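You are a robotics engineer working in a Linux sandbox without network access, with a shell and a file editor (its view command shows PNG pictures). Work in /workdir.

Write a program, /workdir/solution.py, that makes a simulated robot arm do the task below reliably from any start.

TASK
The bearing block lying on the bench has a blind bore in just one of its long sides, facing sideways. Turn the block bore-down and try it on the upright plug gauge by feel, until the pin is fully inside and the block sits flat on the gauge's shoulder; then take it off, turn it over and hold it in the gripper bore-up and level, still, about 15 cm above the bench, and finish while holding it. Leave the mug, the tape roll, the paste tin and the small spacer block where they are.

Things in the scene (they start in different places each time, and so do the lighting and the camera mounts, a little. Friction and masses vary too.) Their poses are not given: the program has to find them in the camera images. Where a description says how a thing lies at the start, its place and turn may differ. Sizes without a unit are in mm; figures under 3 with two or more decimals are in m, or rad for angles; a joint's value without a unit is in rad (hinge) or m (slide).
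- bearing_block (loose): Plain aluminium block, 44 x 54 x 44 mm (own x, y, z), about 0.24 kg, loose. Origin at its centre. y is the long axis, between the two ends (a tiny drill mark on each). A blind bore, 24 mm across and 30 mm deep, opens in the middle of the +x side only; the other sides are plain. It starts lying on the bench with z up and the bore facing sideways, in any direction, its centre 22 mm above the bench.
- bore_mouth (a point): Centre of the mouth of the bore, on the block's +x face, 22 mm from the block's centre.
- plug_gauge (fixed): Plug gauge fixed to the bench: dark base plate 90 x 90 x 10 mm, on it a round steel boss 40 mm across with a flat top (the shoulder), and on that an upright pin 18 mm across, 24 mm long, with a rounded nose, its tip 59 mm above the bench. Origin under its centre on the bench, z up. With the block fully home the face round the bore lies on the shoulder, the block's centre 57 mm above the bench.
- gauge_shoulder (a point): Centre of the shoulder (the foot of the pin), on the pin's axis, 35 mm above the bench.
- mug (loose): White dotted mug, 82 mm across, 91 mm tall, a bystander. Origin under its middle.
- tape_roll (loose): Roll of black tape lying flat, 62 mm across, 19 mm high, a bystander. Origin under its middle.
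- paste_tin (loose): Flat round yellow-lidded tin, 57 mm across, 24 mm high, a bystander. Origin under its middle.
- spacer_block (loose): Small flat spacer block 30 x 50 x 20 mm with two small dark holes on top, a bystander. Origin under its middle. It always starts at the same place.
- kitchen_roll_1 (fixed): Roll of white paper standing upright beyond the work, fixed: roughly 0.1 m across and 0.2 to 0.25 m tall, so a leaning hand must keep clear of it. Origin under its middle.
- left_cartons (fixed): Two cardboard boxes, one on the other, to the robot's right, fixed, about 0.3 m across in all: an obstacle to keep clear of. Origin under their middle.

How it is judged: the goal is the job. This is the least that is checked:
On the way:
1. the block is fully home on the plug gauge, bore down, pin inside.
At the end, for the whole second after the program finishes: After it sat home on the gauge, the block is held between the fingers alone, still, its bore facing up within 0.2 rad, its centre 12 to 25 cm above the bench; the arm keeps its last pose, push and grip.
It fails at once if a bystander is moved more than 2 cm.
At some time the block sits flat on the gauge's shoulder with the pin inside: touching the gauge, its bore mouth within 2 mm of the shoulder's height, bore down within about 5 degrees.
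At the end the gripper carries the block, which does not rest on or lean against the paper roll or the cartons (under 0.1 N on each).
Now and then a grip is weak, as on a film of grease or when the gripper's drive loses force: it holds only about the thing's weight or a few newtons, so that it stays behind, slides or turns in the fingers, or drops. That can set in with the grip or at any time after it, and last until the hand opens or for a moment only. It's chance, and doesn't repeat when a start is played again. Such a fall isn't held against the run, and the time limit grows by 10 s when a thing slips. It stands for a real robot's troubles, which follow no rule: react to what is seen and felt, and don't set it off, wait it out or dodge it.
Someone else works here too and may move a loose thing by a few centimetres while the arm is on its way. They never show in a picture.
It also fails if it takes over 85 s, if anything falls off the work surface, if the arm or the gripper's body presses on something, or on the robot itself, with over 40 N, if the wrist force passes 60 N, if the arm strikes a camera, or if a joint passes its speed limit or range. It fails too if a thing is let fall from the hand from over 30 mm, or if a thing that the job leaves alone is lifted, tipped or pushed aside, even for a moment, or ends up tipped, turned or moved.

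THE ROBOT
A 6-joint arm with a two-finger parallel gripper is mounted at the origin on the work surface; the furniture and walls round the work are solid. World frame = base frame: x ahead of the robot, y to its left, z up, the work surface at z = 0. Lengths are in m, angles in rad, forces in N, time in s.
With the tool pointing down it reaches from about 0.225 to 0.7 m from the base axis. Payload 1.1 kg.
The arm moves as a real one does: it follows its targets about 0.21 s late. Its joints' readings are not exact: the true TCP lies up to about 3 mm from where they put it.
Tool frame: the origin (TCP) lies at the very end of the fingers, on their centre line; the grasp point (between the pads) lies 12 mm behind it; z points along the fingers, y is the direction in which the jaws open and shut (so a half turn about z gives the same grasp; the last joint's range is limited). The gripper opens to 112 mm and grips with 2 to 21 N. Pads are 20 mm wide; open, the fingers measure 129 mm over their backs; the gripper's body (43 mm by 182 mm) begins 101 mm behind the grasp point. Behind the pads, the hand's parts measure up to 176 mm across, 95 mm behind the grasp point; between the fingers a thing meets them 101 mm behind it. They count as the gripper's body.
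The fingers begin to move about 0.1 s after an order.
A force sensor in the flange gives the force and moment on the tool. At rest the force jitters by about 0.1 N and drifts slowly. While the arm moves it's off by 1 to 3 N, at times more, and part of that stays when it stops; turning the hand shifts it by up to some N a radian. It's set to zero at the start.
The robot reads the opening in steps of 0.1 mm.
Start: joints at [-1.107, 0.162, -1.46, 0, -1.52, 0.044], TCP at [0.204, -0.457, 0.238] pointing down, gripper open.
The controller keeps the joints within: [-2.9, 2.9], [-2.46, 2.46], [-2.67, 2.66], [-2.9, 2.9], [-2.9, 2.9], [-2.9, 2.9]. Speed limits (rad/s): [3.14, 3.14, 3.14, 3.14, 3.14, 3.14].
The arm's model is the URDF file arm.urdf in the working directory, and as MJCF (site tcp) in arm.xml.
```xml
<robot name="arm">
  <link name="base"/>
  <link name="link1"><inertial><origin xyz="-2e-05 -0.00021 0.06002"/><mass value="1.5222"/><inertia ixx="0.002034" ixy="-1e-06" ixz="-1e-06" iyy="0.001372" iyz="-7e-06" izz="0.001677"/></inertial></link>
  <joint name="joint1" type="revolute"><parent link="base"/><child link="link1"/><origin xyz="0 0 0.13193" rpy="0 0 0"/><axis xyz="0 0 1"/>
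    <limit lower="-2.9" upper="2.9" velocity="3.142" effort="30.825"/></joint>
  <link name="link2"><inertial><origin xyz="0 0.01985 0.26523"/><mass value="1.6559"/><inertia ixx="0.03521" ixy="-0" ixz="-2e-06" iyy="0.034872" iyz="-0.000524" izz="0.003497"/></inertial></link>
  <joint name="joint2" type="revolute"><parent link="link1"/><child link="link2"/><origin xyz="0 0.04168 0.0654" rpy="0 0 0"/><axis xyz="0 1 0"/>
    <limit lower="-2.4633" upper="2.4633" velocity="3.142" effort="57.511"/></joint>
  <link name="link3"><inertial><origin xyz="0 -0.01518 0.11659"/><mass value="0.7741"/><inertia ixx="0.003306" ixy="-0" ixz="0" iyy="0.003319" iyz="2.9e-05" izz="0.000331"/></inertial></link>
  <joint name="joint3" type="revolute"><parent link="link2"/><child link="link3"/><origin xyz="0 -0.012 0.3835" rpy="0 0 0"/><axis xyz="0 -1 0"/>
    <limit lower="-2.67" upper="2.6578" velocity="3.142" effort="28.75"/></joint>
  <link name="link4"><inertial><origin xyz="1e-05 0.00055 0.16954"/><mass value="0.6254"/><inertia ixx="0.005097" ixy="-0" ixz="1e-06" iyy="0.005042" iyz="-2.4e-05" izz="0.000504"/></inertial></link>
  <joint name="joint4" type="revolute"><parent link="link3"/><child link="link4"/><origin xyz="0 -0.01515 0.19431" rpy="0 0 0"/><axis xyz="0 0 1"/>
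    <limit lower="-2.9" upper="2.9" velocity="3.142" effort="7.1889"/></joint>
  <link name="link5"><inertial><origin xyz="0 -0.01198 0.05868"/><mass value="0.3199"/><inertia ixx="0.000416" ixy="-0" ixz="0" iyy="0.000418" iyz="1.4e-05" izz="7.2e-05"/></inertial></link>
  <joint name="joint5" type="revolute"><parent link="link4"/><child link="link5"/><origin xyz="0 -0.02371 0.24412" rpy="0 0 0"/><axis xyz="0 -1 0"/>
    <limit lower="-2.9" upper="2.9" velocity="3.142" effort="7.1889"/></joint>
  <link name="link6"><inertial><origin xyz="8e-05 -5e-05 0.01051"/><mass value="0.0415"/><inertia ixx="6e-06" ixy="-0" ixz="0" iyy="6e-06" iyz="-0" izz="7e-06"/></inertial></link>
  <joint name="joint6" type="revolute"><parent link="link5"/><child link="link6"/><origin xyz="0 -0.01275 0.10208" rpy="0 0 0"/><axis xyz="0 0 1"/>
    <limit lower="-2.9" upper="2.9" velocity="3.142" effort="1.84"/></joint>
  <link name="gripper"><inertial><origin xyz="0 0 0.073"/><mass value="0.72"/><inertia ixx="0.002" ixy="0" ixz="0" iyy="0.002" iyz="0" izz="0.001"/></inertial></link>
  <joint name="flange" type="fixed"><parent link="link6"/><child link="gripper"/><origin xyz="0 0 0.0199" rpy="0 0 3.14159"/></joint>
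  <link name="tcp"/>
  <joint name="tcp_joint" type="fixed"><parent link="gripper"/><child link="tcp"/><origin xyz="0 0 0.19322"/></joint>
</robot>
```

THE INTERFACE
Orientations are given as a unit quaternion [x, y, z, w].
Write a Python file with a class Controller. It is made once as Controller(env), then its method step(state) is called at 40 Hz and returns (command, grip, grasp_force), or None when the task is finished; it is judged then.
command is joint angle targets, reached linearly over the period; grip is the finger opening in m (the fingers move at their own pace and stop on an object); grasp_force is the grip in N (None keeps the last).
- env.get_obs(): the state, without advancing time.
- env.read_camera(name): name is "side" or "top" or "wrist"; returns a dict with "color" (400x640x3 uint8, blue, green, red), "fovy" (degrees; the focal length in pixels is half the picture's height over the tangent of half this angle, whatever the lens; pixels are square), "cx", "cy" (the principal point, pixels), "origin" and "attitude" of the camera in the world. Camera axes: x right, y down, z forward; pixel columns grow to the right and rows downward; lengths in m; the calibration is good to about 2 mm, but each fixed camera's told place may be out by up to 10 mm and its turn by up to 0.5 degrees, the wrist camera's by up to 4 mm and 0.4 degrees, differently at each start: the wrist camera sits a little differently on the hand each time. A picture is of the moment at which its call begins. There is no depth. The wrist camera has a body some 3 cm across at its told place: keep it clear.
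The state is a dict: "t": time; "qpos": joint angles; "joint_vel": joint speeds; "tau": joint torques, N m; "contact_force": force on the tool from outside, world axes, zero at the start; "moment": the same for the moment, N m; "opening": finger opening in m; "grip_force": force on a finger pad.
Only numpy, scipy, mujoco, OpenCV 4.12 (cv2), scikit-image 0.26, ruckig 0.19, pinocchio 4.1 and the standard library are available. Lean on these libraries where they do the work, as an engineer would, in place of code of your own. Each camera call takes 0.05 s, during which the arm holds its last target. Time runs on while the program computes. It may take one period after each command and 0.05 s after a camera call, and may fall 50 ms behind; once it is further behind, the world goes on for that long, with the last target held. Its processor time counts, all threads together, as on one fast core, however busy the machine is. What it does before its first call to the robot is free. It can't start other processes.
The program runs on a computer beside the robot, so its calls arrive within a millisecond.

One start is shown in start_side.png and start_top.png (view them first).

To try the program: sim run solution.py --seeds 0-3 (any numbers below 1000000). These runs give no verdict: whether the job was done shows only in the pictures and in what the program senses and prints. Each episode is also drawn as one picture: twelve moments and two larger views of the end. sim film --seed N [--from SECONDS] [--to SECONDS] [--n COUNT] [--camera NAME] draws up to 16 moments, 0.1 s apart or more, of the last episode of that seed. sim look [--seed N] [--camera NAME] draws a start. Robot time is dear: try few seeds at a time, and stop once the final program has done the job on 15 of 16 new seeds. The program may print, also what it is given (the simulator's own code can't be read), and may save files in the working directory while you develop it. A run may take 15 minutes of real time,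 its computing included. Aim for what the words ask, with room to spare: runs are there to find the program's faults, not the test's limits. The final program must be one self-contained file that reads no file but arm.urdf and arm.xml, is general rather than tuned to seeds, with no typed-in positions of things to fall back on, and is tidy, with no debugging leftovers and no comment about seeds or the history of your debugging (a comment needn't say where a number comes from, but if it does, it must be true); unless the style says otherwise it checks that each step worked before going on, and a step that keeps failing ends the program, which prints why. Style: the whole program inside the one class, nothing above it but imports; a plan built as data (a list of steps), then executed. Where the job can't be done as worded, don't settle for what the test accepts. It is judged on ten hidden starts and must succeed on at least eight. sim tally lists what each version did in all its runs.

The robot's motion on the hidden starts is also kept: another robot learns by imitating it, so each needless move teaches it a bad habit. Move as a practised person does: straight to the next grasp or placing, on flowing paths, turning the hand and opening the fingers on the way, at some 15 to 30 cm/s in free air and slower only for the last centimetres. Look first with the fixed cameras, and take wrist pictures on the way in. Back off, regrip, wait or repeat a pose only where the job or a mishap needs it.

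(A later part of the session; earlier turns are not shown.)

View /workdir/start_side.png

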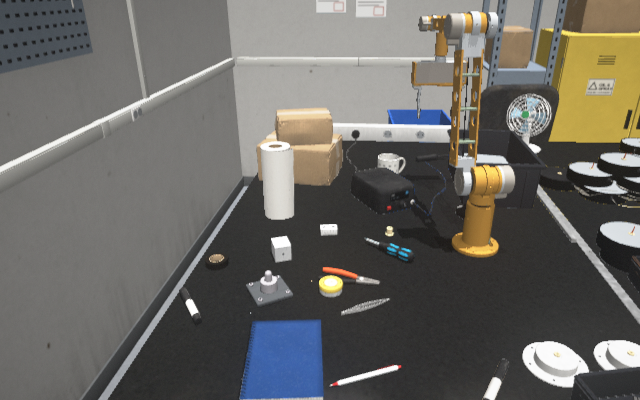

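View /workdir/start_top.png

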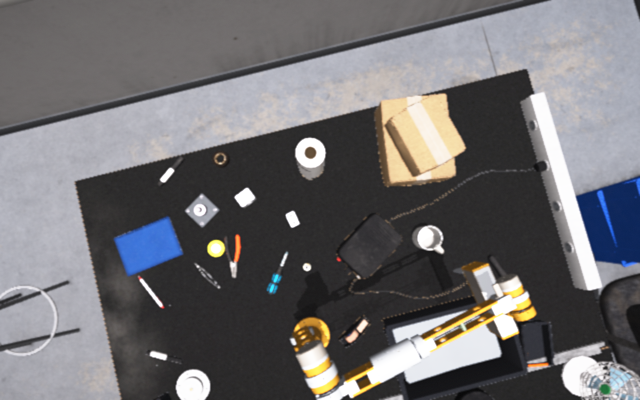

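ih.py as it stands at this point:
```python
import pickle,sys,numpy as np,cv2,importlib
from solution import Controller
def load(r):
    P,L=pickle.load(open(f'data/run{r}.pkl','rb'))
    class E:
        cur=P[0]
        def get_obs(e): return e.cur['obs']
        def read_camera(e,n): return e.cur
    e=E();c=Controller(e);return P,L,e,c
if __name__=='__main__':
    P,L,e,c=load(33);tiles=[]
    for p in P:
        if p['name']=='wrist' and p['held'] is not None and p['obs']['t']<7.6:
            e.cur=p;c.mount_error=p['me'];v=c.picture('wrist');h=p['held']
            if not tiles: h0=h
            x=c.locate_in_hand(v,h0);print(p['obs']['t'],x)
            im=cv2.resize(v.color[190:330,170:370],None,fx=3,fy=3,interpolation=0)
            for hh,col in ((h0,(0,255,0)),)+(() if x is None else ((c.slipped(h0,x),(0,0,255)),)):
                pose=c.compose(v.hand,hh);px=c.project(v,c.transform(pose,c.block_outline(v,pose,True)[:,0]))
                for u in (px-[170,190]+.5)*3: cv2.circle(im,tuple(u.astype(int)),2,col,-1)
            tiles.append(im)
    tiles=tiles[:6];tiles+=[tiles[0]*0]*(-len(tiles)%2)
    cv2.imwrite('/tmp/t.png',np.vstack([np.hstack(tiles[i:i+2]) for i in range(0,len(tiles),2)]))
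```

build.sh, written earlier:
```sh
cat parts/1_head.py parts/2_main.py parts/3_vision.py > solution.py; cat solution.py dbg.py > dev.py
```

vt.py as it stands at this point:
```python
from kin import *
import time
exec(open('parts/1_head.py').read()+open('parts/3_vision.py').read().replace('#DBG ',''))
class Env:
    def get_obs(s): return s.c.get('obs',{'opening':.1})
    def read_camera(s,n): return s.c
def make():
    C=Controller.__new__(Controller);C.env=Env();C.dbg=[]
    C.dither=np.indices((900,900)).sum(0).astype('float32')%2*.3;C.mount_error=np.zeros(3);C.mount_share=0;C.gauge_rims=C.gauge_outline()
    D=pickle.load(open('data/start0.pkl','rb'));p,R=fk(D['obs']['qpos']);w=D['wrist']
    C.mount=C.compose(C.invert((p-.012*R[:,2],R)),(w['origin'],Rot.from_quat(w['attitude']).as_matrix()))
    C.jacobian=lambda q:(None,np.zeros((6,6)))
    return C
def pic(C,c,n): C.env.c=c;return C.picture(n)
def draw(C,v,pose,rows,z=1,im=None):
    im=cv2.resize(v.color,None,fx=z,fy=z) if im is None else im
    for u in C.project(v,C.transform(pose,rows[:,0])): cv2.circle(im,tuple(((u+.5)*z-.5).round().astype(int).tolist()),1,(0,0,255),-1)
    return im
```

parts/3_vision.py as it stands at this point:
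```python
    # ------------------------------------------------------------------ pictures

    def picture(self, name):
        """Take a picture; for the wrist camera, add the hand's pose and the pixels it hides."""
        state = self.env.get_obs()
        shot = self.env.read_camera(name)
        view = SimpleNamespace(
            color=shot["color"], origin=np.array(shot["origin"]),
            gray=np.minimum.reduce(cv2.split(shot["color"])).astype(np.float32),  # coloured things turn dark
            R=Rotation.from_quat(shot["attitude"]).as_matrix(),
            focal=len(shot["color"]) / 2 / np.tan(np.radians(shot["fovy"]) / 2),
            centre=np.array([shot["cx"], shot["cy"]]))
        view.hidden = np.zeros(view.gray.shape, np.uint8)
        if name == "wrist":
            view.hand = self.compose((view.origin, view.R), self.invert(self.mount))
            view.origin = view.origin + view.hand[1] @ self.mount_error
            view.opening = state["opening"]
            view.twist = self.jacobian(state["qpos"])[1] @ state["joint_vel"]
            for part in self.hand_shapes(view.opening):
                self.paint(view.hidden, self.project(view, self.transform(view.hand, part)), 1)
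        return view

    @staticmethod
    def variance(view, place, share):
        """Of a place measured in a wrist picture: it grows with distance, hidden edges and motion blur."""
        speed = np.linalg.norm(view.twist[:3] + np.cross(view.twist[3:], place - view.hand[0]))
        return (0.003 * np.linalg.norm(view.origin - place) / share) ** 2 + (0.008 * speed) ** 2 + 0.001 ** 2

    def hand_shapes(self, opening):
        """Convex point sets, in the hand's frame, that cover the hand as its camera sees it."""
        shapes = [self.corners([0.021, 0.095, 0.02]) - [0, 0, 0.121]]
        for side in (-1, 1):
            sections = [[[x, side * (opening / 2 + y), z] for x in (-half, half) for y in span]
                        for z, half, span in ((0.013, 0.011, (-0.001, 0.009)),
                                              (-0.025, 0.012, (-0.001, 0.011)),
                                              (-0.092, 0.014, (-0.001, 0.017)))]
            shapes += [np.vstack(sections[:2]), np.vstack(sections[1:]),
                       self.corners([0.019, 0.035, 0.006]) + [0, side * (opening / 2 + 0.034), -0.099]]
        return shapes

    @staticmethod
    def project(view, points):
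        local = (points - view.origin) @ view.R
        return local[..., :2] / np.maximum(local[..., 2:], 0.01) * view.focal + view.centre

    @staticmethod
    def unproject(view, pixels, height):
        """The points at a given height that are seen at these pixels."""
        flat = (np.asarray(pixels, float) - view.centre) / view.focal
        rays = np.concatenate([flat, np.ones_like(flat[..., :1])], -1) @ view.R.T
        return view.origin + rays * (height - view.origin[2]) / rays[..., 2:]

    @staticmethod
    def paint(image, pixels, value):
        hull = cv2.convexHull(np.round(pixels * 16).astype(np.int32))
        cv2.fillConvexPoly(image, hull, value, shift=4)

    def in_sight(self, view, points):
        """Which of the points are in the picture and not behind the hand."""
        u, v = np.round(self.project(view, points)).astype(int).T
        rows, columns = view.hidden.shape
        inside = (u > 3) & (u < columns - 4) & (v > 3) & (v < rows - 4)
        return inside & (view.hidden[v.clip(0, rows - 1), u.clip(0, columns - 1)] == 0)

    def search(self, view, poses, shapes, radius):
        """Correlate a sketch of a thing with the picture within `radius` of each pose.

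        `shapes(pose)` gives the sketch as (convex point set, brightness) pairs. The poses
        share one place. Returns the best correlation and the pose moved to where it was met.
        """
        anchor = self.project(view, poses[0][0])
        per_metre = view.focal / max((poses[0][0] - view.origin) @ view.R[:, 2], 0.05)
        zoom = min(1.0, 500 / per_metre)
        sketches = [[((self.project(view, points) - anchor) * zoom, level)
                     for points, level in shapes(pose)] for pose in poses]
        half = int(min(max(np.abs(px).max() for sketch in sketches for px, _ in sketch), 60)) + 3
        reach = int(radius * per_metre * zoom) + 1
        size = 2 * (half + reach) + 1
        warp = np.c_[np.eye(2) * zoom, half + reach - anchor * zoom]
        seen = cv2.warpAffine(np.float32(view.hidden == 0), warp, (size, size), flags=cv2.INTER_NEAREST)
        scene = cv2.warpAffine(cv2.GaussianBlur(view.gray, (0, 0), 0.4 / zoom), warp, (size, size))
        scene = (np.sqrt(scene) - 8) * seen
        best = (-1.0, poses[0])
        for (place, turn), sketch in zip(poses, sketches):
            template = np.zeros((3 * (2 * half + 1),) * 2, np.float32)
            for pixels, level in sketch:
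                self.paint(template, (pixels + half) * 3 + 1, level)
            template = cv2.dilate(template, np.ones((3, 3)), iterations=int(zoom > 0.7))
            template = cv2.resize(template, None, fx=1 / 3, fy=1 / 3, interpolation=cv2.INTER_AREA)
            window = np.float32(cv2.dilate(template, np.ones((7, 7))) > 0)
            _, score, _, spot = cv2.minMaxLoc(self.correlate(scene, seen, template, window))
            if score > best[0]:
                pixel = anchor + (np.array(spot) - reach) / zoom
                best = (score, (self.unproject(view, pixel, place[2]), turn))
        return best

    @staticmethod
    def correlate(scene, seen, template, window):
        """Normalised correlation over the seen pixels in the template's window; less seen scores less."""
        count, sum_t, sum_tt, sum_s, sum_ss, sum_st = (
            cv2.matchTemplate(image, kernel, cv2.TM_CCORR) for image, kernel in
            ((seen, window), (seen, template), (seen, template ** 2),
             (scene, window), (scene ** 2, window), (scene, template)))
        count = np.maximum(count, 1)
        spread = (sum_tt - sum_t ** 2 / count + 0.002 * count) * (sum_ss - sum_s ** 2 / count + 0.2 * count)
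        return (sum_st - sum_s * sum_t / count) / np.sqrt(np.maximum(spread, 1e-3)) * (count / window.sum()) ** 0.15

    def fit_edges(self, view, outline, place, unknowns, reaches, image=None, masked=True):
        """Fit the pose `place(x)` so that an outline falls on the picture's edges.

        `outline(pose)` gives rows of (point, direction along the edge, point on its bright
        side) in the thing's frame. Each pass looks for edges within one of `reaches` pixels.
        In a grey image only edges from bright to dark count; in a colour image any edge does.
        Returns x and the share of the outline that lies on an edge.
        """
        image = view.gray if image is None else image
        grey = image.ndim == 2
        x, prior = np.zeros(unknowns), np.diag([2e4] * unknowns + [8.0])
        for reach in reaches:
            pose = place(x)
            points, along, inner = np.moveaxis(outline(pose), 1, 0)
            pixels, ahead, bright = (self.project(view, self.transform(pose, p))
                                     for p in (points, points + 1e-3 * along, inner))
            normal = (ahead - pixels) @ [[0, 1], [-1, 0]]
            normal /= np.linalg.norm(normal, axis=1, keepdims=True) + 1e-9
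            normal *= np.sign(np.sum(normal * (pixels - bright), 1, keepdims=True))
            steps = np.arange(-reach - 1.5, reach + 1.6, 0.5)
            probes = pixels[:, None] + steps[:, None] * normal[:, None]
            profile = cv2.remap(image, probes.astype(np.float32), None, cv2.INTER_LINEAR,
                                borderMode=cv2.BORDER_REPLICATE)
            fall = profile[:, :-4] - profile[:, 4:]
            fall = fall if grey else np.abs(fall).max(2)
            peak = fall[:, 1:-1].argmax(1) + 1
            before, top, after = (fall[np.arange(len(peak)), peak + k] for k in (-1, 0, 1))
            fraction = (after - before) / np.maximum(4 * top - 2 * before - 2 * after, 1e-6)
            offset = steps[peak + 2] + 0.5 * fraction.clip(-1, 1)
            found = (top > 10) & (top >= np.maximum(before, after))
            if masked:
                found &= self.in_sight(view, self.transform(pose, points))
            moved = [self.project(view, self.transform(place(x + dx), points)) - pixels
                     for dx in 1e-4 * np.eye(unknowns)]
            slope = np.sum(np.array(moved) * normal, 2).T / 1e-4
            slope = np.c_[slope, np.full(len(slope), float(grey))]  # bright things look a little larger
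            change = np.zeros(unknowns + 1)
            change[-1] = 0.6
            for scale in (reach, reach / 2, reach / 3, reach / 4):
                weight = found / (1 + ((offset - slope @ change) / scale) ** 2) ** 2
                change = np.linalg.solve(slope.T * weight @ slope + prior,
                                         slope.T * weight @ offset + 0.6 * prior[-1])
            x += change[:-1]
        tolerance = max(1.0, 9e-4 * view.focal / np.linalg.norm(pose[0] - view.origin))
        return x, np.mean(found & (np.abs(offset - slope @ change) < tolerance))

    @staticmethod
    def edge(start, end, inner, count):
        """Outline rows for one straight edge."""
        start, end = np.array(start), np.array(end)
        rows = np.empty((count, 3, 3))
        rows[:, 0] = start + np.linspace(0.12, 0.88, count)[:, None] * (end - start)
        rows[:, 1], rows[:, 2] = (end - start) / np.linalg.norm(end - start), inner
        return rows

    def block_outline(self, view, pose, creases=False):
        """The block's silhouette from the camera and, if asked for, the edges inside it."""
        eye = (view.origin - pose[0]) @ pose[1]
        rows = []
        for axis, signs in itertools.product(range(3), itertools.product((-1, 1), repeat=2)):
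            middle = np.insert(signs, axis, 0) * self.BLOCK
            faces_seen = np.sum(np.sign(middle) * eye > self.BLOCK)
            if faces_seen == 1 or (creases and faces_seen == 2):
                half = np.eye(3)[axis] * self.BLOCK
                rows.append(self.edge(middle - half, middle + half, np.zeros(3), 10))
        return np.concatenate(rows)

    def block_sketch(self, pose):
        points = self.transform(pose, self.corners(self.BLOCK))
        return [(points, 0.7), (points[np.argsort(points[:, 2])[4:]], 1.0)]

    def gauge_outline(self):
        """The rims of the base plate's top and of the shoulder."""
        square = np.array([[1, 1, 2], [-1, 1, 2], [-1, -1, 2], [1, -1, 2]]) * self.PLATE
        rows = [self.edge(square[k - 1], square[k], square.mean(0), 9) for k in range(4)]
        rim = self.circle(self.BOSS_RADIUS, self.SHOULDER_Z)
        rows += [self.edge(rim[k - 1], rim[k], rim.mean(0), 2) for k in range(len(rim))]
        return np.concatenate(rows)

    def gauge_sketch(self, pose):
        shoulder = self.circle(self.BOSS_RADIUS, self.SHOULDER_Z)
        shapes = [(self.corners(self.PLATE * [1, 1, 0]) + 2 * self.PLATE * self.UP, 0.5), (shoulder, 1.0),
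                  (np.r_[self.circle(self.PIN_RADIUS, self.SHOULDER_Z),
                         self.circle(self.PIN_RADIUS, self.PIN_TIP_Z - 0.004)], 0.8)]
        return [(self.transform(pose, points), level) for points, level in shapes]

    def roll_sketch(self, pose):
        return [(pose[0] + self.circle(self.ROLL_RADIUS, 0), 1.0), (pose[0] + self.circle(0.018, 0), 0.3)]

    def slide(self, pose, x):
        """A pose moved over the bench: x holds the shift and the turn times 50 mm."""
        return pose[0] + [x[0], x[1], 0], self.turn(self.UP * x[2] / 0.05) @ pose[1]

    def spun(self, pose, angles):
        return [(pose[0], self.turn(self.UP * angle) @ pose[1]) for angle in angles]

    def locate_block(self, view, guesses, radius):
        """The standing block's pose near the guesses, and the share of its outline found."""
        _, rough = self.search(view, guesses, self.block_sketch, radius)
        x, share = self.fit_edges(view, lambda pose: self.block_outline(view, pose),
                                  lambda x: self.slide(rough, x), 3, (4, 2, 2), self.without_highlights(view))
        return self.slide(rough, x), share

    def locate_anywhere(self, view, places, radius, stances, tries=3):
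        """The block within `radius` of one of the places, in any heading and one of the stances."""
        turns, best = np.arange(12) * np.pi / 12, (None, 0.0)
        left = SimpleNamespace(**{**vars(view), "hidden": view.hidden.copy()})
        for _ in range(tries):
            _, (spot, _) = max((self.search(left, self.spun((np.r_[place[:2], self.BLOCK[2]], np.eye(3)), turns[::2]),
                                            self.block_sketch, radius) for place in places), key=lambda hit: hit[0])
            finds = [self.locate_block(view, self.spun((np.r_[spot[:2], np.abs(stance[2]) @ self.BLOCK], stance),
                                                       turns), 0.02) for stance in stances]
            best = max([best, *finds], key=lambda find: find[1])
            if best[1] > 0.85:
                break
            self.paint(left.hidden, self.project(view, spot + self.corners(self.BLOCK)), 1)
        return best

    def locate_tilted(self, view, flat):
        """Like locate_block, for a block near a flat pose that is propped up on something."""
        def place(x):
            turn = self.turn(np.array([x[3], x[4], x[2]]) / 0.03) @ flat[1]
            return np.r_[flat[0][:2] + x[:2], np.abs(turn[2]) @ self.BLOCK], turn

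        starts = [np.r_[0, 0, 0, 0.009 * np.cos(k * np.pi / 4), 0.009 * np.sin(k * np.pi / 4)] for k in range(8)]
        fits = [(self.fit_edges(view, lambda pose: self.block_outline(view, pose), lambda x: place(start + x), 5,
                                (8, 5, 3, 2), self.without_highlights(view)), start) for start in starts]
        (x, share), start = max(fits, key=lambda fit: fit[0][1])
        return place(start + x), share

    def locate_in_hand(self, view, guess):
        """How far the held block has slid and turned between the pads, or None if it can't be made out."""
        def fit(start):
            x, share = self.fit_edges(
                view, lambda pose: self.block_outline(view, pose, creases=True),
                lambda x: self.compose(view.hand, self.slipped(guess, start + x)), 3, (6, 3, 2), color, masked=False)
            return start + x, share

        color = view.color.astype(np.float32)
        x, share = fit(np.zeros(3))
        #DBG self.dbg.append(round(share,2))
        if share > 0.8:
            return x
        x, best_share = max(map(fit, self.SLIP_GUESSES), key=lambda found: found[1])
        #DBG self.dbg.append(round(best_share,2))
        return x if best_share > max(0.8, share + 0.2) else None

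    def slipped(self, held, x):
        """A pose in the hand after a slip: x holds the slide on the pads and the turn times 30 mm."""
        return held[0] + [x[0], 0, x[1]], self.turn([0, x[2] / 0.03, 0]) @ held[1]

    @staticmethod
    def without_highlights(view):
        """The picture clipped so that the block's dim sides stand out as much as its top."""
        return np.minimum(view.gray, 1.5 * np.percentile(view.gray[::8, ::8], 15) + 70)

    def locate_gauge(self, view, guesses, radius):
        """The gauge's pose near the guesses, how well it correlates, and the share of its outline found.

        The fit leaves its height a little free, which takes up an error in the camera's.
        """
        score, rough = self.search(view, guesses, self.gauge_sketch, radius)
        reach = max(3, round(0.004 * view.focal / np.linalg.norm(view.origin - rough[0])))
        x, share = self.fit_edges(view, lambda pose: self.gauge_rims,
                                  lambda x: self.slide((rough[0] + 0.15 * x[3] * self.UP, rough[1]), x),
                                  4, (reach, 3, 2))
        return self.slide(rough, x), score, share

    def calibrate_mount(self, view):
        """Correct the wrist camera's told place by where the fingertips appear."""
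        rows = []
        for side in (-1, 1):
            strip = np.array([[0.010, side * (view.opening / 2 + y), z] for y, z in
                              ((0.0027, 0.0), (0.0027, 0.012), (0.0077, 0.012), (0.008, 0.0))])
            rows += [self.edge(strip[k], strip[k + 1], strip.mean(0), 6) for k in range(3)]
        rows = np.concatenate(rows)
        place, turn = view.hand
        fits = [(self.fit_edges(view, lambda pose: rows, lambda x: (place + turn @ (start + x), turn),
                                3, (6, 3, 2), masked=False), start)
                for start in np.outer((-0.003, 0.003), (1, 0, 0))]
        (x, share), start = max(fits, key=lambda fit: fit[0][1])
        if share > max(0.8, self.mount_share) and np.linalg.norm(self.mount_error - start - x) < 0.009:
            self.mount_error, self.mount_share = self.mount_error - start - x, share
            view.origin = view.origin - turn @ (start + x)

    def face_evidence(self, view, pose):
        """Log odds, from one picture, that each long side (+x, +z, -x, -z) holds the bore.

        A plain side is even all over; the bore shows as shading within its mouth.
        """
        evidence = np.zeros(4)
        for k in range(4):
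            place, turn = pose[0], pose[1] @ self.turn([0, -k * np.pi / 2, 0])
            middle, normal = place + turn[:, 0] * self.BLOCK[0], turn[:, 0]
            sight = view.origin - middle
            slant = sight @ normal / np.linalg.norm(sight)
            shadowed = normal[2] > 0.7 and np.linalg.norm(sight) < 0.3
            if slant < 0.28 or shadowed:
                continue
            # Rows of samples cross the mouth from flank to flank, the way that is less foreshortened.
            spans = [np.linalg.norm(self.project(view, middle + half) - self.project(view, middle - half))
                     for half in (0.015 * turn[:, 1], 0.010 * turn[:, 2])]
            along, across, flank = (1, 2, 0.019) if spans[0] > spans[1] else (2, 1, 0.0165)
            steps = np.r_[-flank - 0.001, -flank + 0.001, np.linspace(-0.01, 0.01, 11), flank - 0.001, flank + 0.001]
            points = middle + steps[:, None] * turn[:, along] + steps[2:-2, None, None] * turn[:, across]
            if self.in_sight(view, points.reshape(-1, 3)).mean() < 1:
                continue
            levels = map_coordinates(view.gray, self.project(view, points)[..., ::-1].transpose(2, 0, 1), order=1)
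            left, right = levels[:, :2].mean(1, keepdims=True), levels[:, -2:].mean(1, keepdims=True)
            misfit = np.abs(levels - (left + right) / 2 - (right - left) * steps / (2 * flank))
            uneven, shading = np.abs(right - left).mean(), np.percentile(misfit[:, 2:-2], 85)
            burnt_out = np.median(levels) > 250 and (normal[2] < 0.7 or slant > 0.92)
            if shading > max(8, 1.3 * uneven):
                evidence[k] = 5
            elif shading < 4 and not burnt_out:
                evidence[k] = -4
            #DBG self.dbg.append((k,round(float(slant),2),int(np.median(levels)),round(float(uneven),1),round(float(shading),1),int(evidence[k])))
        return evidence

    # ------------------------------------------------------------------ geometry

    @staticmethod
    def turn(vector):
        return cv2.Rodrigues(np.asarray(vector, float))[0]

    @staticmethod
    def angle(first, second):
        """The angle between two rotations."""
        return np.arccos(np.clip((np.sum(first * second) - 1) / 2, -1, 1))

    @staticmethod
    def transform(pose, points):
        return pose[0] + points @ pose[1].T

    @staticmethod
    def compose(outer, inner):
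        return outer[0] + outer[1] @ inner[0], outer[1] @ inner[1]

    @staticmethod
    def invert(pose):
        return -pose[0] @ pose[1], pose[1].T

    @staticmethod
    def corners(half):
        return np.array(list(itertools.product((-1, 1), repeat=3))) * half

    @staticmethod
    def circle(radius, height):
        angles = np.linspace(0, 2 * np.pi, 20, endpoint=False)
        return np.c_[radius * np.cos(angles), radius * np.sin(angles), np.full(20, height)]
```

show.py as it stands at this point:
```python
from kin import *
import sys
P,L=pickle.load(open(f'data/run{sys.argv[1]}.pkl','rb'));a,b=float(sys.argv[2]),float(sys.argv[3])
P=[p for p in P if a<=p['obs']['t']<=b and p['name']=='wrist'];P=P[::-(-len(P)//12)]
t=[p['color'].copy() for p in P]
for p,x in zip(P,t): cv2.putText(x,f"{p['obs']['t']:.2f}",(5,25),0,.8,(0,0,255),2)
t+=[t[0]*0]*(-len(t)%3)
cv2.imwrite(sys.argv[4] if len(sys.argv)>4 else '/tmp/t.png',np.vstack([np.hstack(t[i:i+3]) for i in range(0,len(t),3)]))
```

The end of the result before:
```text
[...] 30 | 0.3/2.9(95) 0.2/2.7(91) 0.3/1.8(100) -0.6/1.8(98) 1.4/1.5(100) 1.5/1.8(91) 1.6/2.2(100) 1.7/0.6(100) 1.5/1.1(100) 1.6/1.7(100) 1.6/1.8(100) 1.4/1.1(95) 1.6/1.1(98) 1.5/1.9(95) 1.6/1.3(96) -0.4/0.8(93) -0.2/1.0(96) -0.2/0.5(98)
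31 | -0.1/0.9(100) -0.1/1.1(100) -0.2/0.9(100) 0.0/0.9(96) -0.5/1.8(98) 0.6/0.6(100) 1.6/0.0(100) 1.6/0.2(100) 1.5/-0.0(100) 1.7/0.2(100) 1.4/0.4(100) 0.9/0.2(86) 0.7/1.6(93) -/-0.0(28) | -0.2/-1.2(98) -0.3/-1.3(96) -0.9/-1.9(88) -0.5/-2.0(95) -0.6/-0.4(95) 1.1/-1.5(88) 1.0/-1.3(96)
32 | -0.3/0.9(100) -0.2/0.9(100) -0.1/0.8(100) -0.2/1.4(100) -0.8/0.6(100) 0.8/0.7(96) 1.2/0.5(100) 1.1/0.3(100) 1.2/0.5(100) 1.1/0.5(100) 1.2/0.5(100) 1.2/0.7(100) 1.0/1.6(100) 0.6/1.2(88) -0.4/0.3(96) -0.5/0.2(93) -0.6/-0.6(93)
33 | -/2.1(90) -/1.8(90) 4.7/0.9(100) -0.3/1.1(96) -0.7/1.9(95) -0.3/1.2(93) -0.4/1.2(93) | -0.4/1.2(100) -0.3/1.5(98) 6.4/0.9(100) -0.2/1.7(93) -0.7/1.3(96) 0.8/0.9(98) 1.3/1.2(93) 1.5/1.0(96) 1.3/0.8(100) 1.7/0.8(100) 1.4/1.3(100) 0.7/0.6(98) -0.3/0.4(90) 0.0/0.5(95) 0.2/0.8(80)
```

```bash
cd /workdir && cat > e.py <<'E'
f='parts/3_vision.py';s=open(f).read()
def R(a,b):
    global s
    assert s.count(a)==1,a
    s=s.replace(a,b)
R("        def fit(start):\n","        def fit(start, creases=True):\n")
R("self.block_outline(view, pose, creases=True),","self.block_outline(view, pose, creases),")
R('''        if share > 0.8:
            return x
        x, best_share = max(map(fit, self.SLIP_GUESSES), key=lambda found: found[1])
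        return x if best_share > max(0.8, share + 0.2) else None
''','''        if share <= 0.8:
            x, best_share = max(map(fit, self.SLIP_GUESSES), key=lambda found: found[1])
            if best_share <= max(0.8, share + 0.2):
                return None
        # A shadow on the block can pass for an inner edge, so a turn must show in the silhouette too.
        return min(x, fit(x, creases=False)[0], key=lambda found: abs(found[2]))
''')
open(f,'w').write(s)
E
python e.py && sh build.sh && cat > ih3.py <<'E'
from ih import *
for r in list(range(8,34)):
    P,L,e,c=load(r);out=[];h0=None
    for p in P:
        if p['name']!='wrist':continue
        if p.get('held') is None: h0=None;continue
        e.cur=p;c.mount_error=p['me'];v=c.picture('wrist')
        if h0 is None: h0=p['held'];look=None;out.append('|')
        x=c.locate_in_hand(v,look or h0)
        if x is None: continue
        m=(np.hypot(*x[:2])*1e3,np.degrees(x[2]/.03))
        if look is None: look=c.slipped(h0,x);out.append('first %.1f,%.1f'%m)
        elif m[0]>2.2 or abs(m[1])>2.5: out.append('[%.1f: %.1f,%.1f]'%(p['obs']['t'],*m))
    print(r,' '.join(out))
E
python ih3.py
```

```text
Traceback (most recent call last):
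  File "/workdir/e.py", line 8, in <module>
    R('''        if share > 0.8:
    ~^^^^^^^^^^^^^^^^^^^^^^^^^^^
  File "/workdir/e.py", line 4, in R
    assert s.count(a)==1,a
           ^^^^^^^^^^^^^
AssertionError:         if share > 0.8:
            return x
        x, best_share = max(map(fit, self.SLIP_GUESSES), key=lambda found: found[1])
        return x if best_share > max(0.8, share + 0.2) else None

python3.13: can't open file '/workdir/ih3.py': [Errno 2] No such file or directory
```

```bash
cd /workdir && sed -i '/#DBG/d' parts/3_vision.py && python e.py && sh build.sh && cat > ih3.py <<'E'
from ih import *
for r in list(range(8,34)):
    P,L,e,c=load(r);out=[];h0=None
    for p in P:
        if p['name']!='wrist':continue
        if p.get('held') is None: h0=None;continue
        e.cur=p;c.mount_error=p['me'];v=c.picture('wrist')
        if h0 is None: h0=p['held'];look=None;out.append('|')
        x=c.locate_in_hand(v,look or h0)
        if x is None: continue
        m=(np.hypot(*x[:2])*1e3,np.degrees(x[2]/.03))
        if look is None: look=c.slipped(h0,x);out.append('first %.1f,%.1f'%m)
        elif m[0]>2.2 or abs(m[1])>2.5: out.append('[%.1f: %.1f,%.1f]'%(p['obs']['t'],*m))
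    print(r,' '.join(out))
E
python ih3.py
```

```text
8 | first 2.9,-0.4
9 | first 2.9,-0.1
10 
11 | first 2.9,0.2 | first 3.1,0.4 [18.3: 2.2,-0.4] [18.6: 2.8,-0.5]
12 | first 4.0,0.3 | first 3.1,-0.4
13 | first 1.8,-5.8 [5.8: 1.3,2.5] | first 2.3,-0.4 [16.0: 2.7,1.5] [16.5: 2.6,1.5] [17.0: 2.6,1.5]
14 | first 1.3,-0.5 [4.5: 3.6,0.3] | first 1.3,-0.5
15 | first 3.7,0.5 | first 3.3,0.7
16 | first 1.5,-0.5 | first 1.8,-1.1 [13.3: 8.2,-56.8] [13.8: 5.0,21.3] [14.2: 5.0,21.1] [14.4: 5.0,20.4]
17 | first 1.9,-0.4 [10.2: 29.0,0.8] [11.7: 28.8,0.5] | first 1.2,-0.3 [14.5: 7.7,1.1] | first 1.1,-0.0 [17.3: 5.3,0.0] | first 1.2,-0.1
18 | first 2.2,-0.6 | first 3.7,0.1 | first 2.3,0.4
19 | first 1.5,-0.7
20 | first 2.6,-0.3 [12.7: 15.0,7.3] [13.1: 14.9,6.4] [13.5: 14.9,6.0] [13.9: 14.8,6.7] [14.3: 14.8,6.6] [14.5: 14.8,6.5] | first 1.6,-0.4
21 | first 1.6,-0.5 | first 4.2,-1.7 | first 2.5,-0.1
22 | first 2.5,-0.6 | first 1.9,-0.5
23 | first 0.9,0.0 [10.8: 2.4,0.2]
24 | first 1.8,0.2 | first 2.4,-0.1 | first 1.8,0.2
25 | first 0.7,-0.1
26 | first 2.3,1.1
27 | first 2.3,0.2
28 | first 1.7,-0.1 | first 1.8,0.1
29 | first 2.3,1.0 [13.8: 3.2,-1.6]
30 | first 2.3,0.3
31 | first 0.8,-0.1 | first 1.6,-0.2
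32 | first 2.7,-0.3
33 | first 2.2,0.9 | first 1.8,-0.4
```

```bash
cd /workdir && sim run solution.py --seeds 112-115 | grep -v "printed:"
```

```text
seed 112: ran (13.73 s, 0.06 s of it while the program computed)
  peaks (forces smoothed over 0.04 s; joint_speed as a share of its limit): {'wrist_N': 10.36, 'joint_speed': 0.54}
    12.4 s: the block went home on the gauge and is held bore-up.
seed 113: ran (14.93 s, 0.06 s of it while the program computed)
  peaks (forces smoothed over 0.04 s; joint_speed as a share of its limit): {'wrist_N': 5.74, 'joint_speed': 0.56}
    13.6 s: the block went home on the gauge and is held bore-up.
seed 114: ran (13.56 s, 0.06 s of it while the program computed)
  peaks (forces smoothed over 0.04 s; joint_speed as a share of its limit): {'wrist_N': 10.11, 'joint_speed': 0.55}
    12.2 s: the block went home on the gauge and is held bore-up.
seed 115: ran (19.83 s, 0.06 s of it while the program computed)
  peaks (forces smoothed over 0.04 s; joint_speed as a share of its limit): {'wrist_N': 9.5, 'joint_speed': 0.54}
    18.5 s: the block went home on the gauge and is held bore-up.
seed 112 drawn, picture: /workdir/pics/film_54_112.png
seed 113 drawn, picture: /workdir/pics/film_54_113.png
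seed 114 drawn, picture: /workdir/pics/film_54_114.png
seed 115 drawn, picture: /workdir/pics/film_54_115.png
4 run
```

```bash
cd /workdir && sim run solution.py --seeds 116-119 | grep -v "printed:"
```

```text
seed 116: ran (16.51 s, 0.13 s of it while the program computed)
  peaks (forces smoothed over 0.04 s; joint_speed as a share of its limit): {'wrist_N': 10.11, 'joint_speed': 0.55}
    5.1 s, carry_to_gauge: the grip has gone weak
    5.3 s, lay_down: the block has left the fingers
    15.2 s: the block went home on the gauge and is held bore-up.
seed 117: ran (16.97 s, 0.12 s of it while the program computed)
  peaks (forces smoothed over 0.04 s; joint_speed as a share of its limit): {'wrist_N': 9.75, 'joint_speed': 0.55}; upsets: ['bearing_block was moved 29 mm at 2.8 s']
    5.3 s, carry_to_gauge: the grip has gone weak
    5.6 s, lay_down: the block has left the fingers
    15.6 s: the block went home on the gauge and is held bore-up.
seed 118: ran (14.23 s, 0.06 s of it while the program computed)
  peaks (forces smoothed over 0.04 s; joint_speed as a share of its limit): {'wrist_N': 5.74, 'joint_speed': 0.55}; upsets: ['bearing_block was moved 15 mm at 2.9 s']
    12.9 s: the block went home on the gauge and is held bore-up.
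seed 119: ran (14.18 s, 0.06 s of it while the program computed)
  peaks (forces smoothed over 0.04 s; joint_speed as a share of its limit): {'wrist_N': 8.69, 'joint_speed': 0.55}; upsets: ['bearing_block was moved 27 mm at 3.2 s']
    12.8 s: the block went home on the gauge and is held bore-up.
seed 116 drawn, picture: /workdir/pics/film_58_116.png
seed 117 drawn, picture: /workdir/pics/film_58_117.png
seed 118 drawn, picture: /workdir/pics/film_58_118.png
seed 119 drawn, picture: /workdir/pics/film_58_119.png
4 run
```

View /workdir/pics/film_58_116.png

```bash
cd /workdir && sim run solution.py --seeds 120-123 | grep -v "printed:"
```

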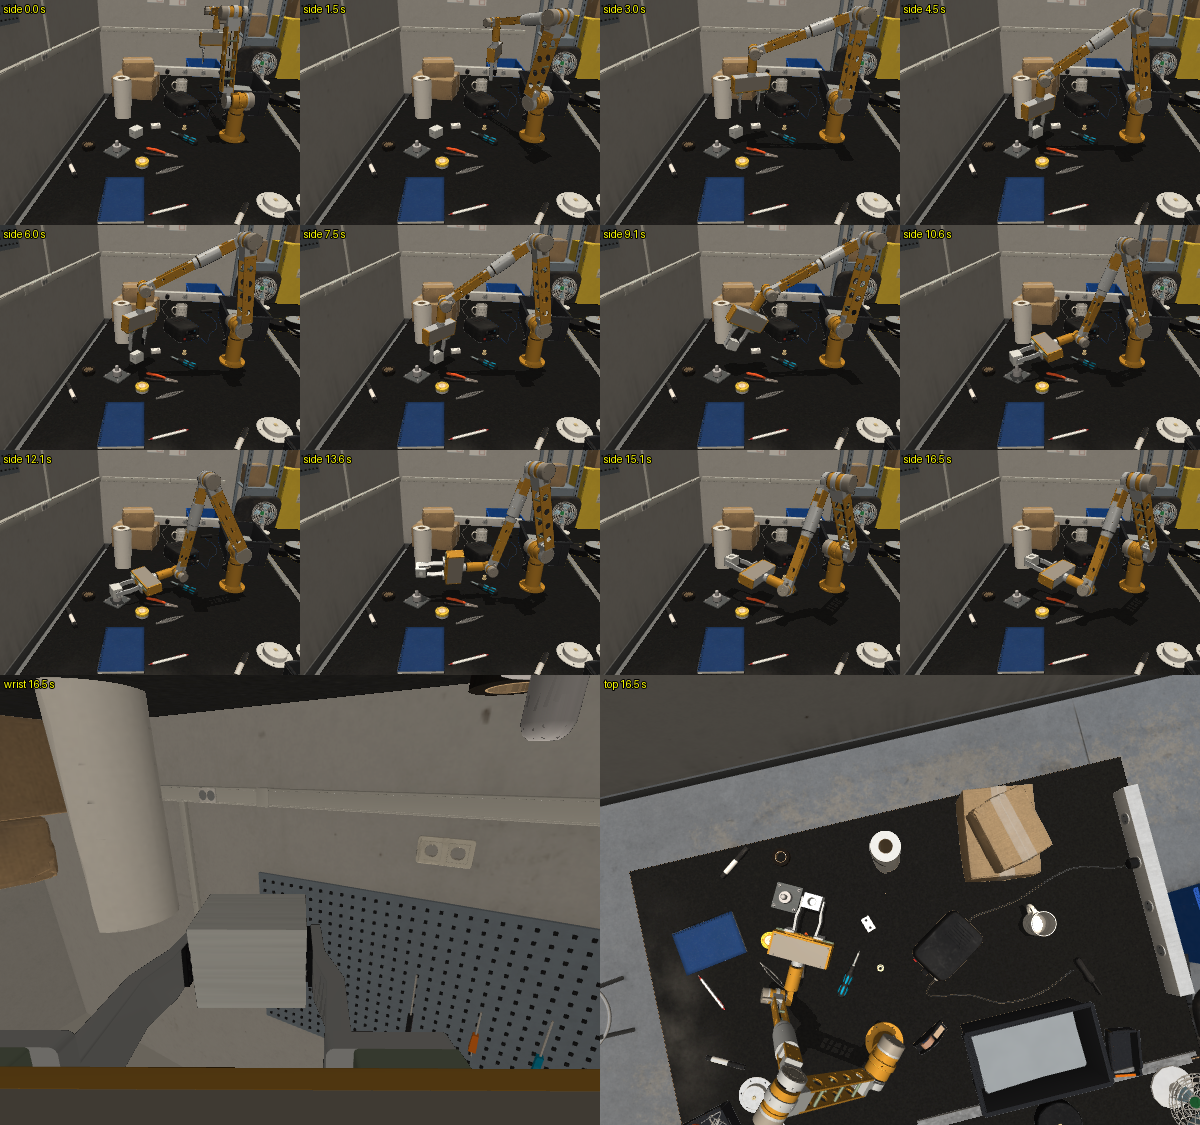

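```text
seed 120: ran (13.96 s, 0.06 s of it while the program computed)
  peaks (forces smoothed over 0.04 s; joint_speed as a share of its limit): {'wrist_N': 9.02, 'joint_speed': 0.55}
    12.6 s: the block went home on the gauge and is held bore-up.
seed 121: ran (13.9 s, 0.05 s of it while the program computed)
  peaks (forces smoothed over 0.04 s; joint_speed as a share of its limit): {'wrist_N': 9.85, 'joint_speed': 0.55}; upsets: ['bearing_block was moved 15 mm at 2.8 s']
    12.6 s: the block went home on the gauge and is held bore-up.
seed 122: ran (18.36 s, 0.06 s of it while the program computed)
  peaks (forces smoothed over 0.04 s; joint_speed as a share of its limit): {'wrist_N': 9.67, 'joint_speed': 0.54}; upsets: ['bearing_block was moved 25 mm at 3.0 s']
    17.0 s: the block went home on the gauge and is held bore-up.
seed 123: ran (15.78 s, 0.06 s of it while the program computed)
  peaks (forces smoothed over 0.04 s; joint_speed as a share of its limit): {'wrist_N': 5.98, 'joint_speed': 0.55}; upsets: ['bearing_block was moved 18 mm at 2.6 s']
    14.4 s: the block went home on the gauge and is held bore-up.
seed 120 drawn, picture: /workdir/pics/film_62_120.png
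seed 121 drawn, picture: /workdir/pics/film_62_121.png
seed 122 drawn, picture: /workdir/pics/film_62_122.png
seed 123 drawn, picture: /workdir/pics/film_62_123.png
4 run
```

```bash
cd /workdir && sim run solution.py --seeds 124-127 | grep -v "printed:"; sim tally | tail -6; python - <<'E'
import cv2,glob,numpy as np
T=[]
for s in range(112,128):
    im=cv2.imread(sorted(glob.glob(f'pics/film_*_{s}.png'))[-1])[675+130:675+355,600+110:600+410].copy()
    cv2.putText(im,str(s),(4,20),0,.7,(0,255,255),2);T.append(im)
cv2.imwrite('/tmp/t.png',np.vstack([np.hstack(T[i:i+4]) for i in range(0,16,4)]))
E
```

View /tmp/t.png

```text
seed 124: ran (19.13 s, 0.06 s of it while the program computed)
  peaks (forces smoothed over 0.04 s; joint_speed as a share of its limit): {'wrist_N': 5.68, 'joint_speed': 0.55}
    17.8 s: the block went home on the gauge and is held bore-up.
seed 125: ran (14.33 s, 0.06 s of it while the program computed)
  peaks (forces smoothed over 0.04 s; joint_speed as a share of its limit): {'wrist_N': 9.87, 'joint_speed': 0.55}; upsets: ['bearing_block was moved 32 mm at 2.7 s']
    13.0 s: the block went home on the gauge and is held bore-up.
seed 126: ran (13.68 s, 0.06 s of it while the program computed)
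  peaks (forces smoothed over 0.04 s; joint_speed as a share of its limit): {'wrist_N': 10.21, 'joint_speed': 0.54}; upsets: ['bearing_block was moved 18 mm at 2.6 s']
    12.3 s: the block went home on the gauge and is held bore-up.
seed 127: ran (13.78 s, 0.06 s of it while the program computed)
  peaks (forces smoothed over 0.04 s; joint_speed as a share of its limit): {'wrist_N': 9.99, 'joint_speed': 0.55}
    12.4 s: the block went home on the gauge and is held bore-up.
seed 124 drawn, picture: /workdir/pics/film_66_124.png
seed 125 drawn, picture: /workdir/pics/film_66_125.png
seed 126 drawn, picture: /workdir/pics/film_66_126.png
seed 127 drawn, picture: /workdir/pics/film_66_127.png
4 run
version 19, fault.py: 1 runs, on seeds 22; peak wrist force 7 N, highest fall 86 mm, largest shift of a thing to be left alone 0 mm
version 20, fault.py: 1 runs, on seeds 26; peak wrist force 9 N, highest fall 0 mm, largest shift of a thing to be left alone 0 mm
version 21, solution.py: 4 runs, on seeds 100-103; peak wrist force 10 N, highest fall 0 mm, largest shift of a thing to be left alone 0 mm
version 22, solution.py: 8 runs, on seeds 104-111; peak wrist force 10 N, highest fall 0 mm, largest shift of a thing to be left alone 0 mm
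version 23, dev.py: 1 runs, on seeds 108; peak wrist force 9 N, highest fall 0 mm, largest shift of a thing to be left alone 0 mm
version 24, solution.py as it stands: 16 runs, on seeds 112-127; peak wrist force 10 N, highest fall 0 mm, largest shift of a thing to be left alone 0 mm
```

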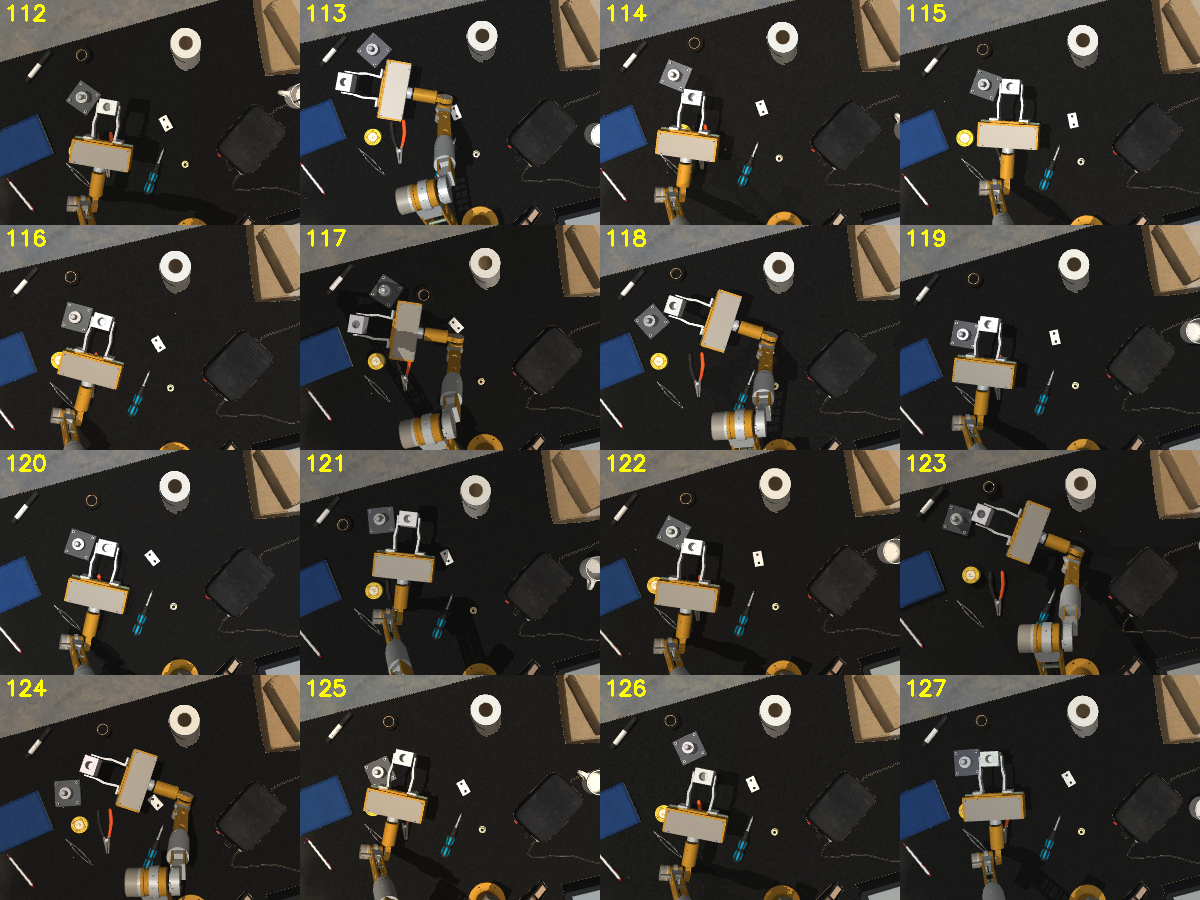

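```bash
cd /workdir && python - <<'E'
import cv2,glob,numpy as np
T=[]
for s in (115,122,124):
    im=cv2.imread(sorted(glob.glob(f'pics/film_*_{s}.png'))[-1])
    row=np.hstack([im[r*225+30:r*225+190,c*300+50:c*300+220] for r,c in [(0,2),(0,3),(1,0),(1,1),(1,2),(1,3),(2,0),(2,1),(2,2)]]).copy()
    cv2.putText(row,str(s),(4,20),0,.7,(0,255,255),2);T.append(row)
cv2.imwrite('/tmp/t.png',np.vstack(T))
E
f=$(sim film --seed 127 --from 8.0 --to 10.1 --n 8 --camera side | awk '{print $2}'); python -c "
import cv2,numpy as np
im=cv2.imread('$f');print(im.shape)
T=[cv2.resize(im[r*225+115:r*225+175,c*300+85:c*300+165],None,fx=4,fy=4,interpolation=2) for r in range(2) for c in range(4)]
cv2.imwrite('/tmp/u.png',np.vstack([np.hstack(T[:4]),np.hstack(T[4:])]))"; sim tally | head -3; grep -n -i "seed\|debug\|DBG" solution.py
```

View /tmp/t.png

View /tmp/u.png

```text
(900, 1200, 3)
versions 1-12: 24 runs
version 13, fault.py: 1 runs, on seeds 19; peak wrist force 9 N, highest fall 0 mm, largest shift of a thing to be left alone 0 mm
version 14, fault.py: 1 runs, on seeds 18; peak wrist force 9 N, highest fall 41 mm, largest shift of a thing to be left alone 0 mm
```

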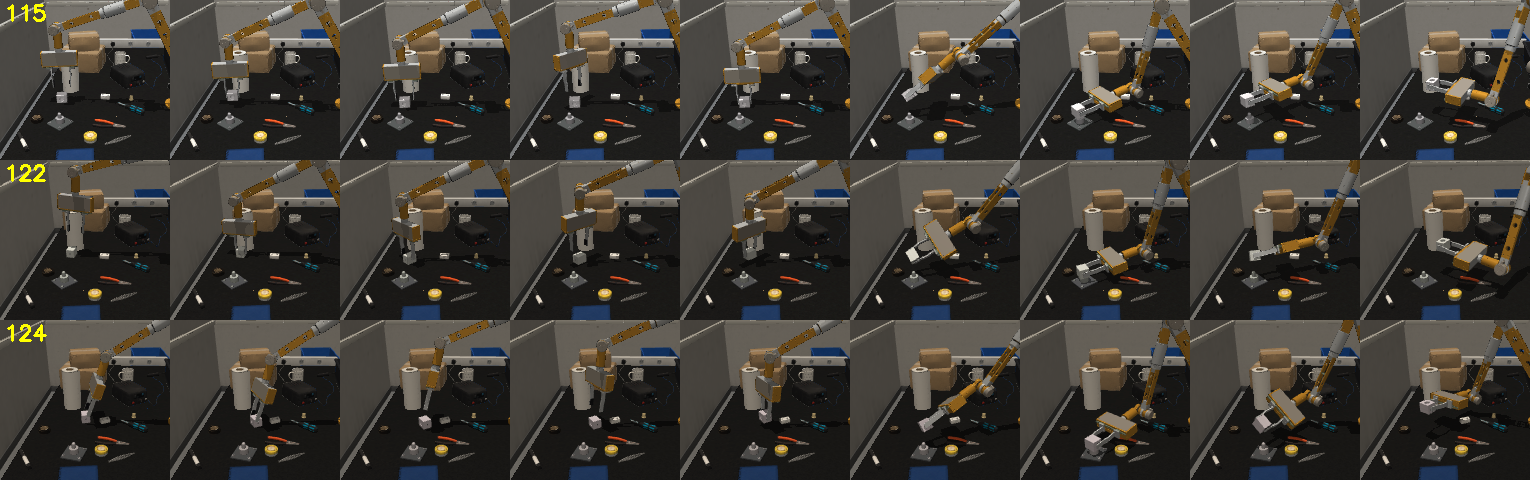

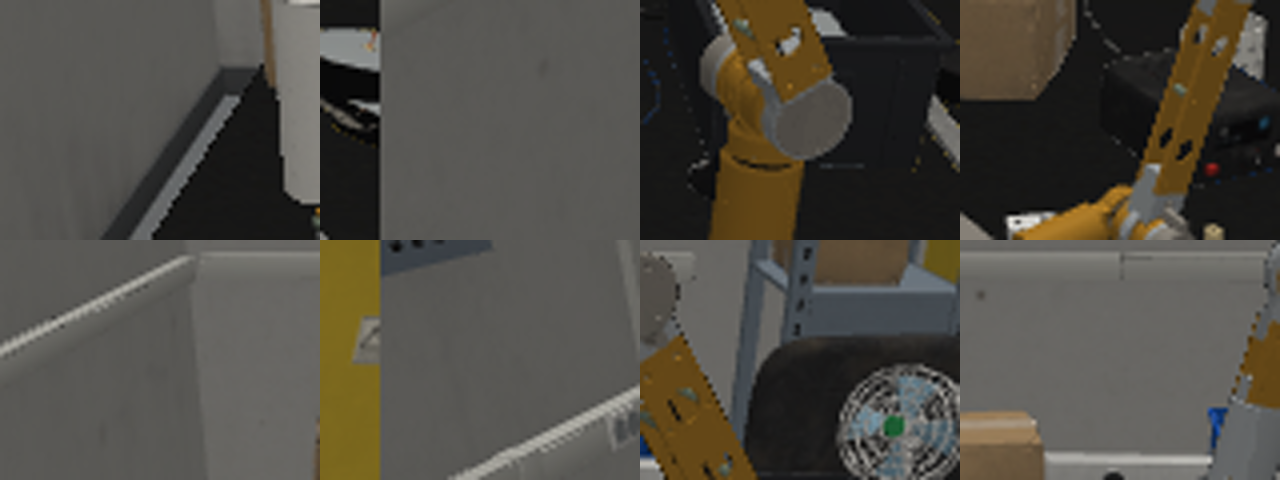

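```bash
cd /workdir && python -c "
import cv2,numpy as np,glob
im=cv2.imread(sorted(glob.glob('pics/part_*_127.png'))[-1])
T=[cv2.resize(im[r*300+150:r*300+230,c*400+110:c*400+210],None,fx=3,fy=3,interpolation=2) for r in range(3) for c in range(3)][:8]
cv2.imwrite('/tmp/u.png',np.vstack([np.hstack(T[:4]),np.hstack(T[4:])]))"
```

View /tmp/u.png

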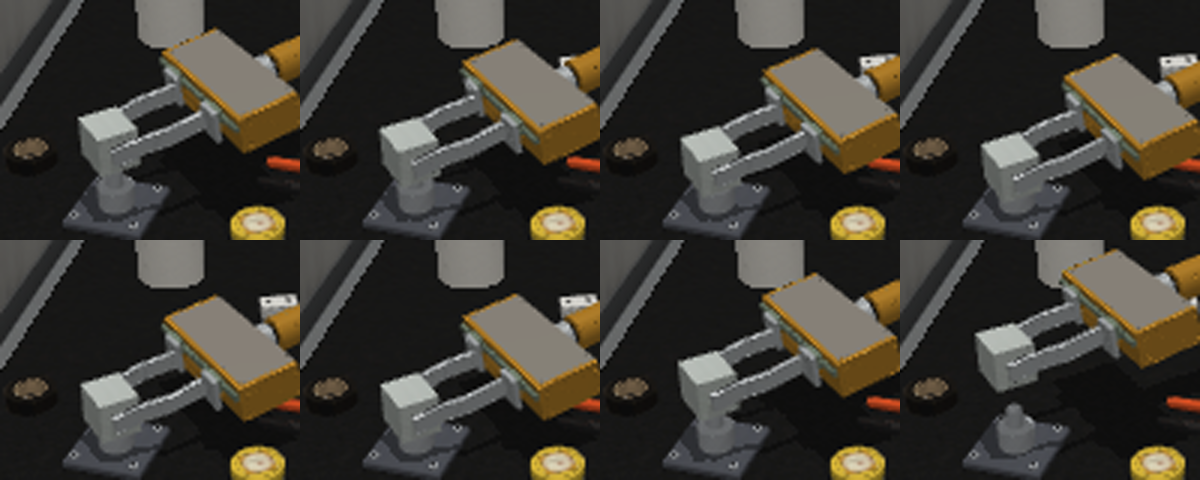

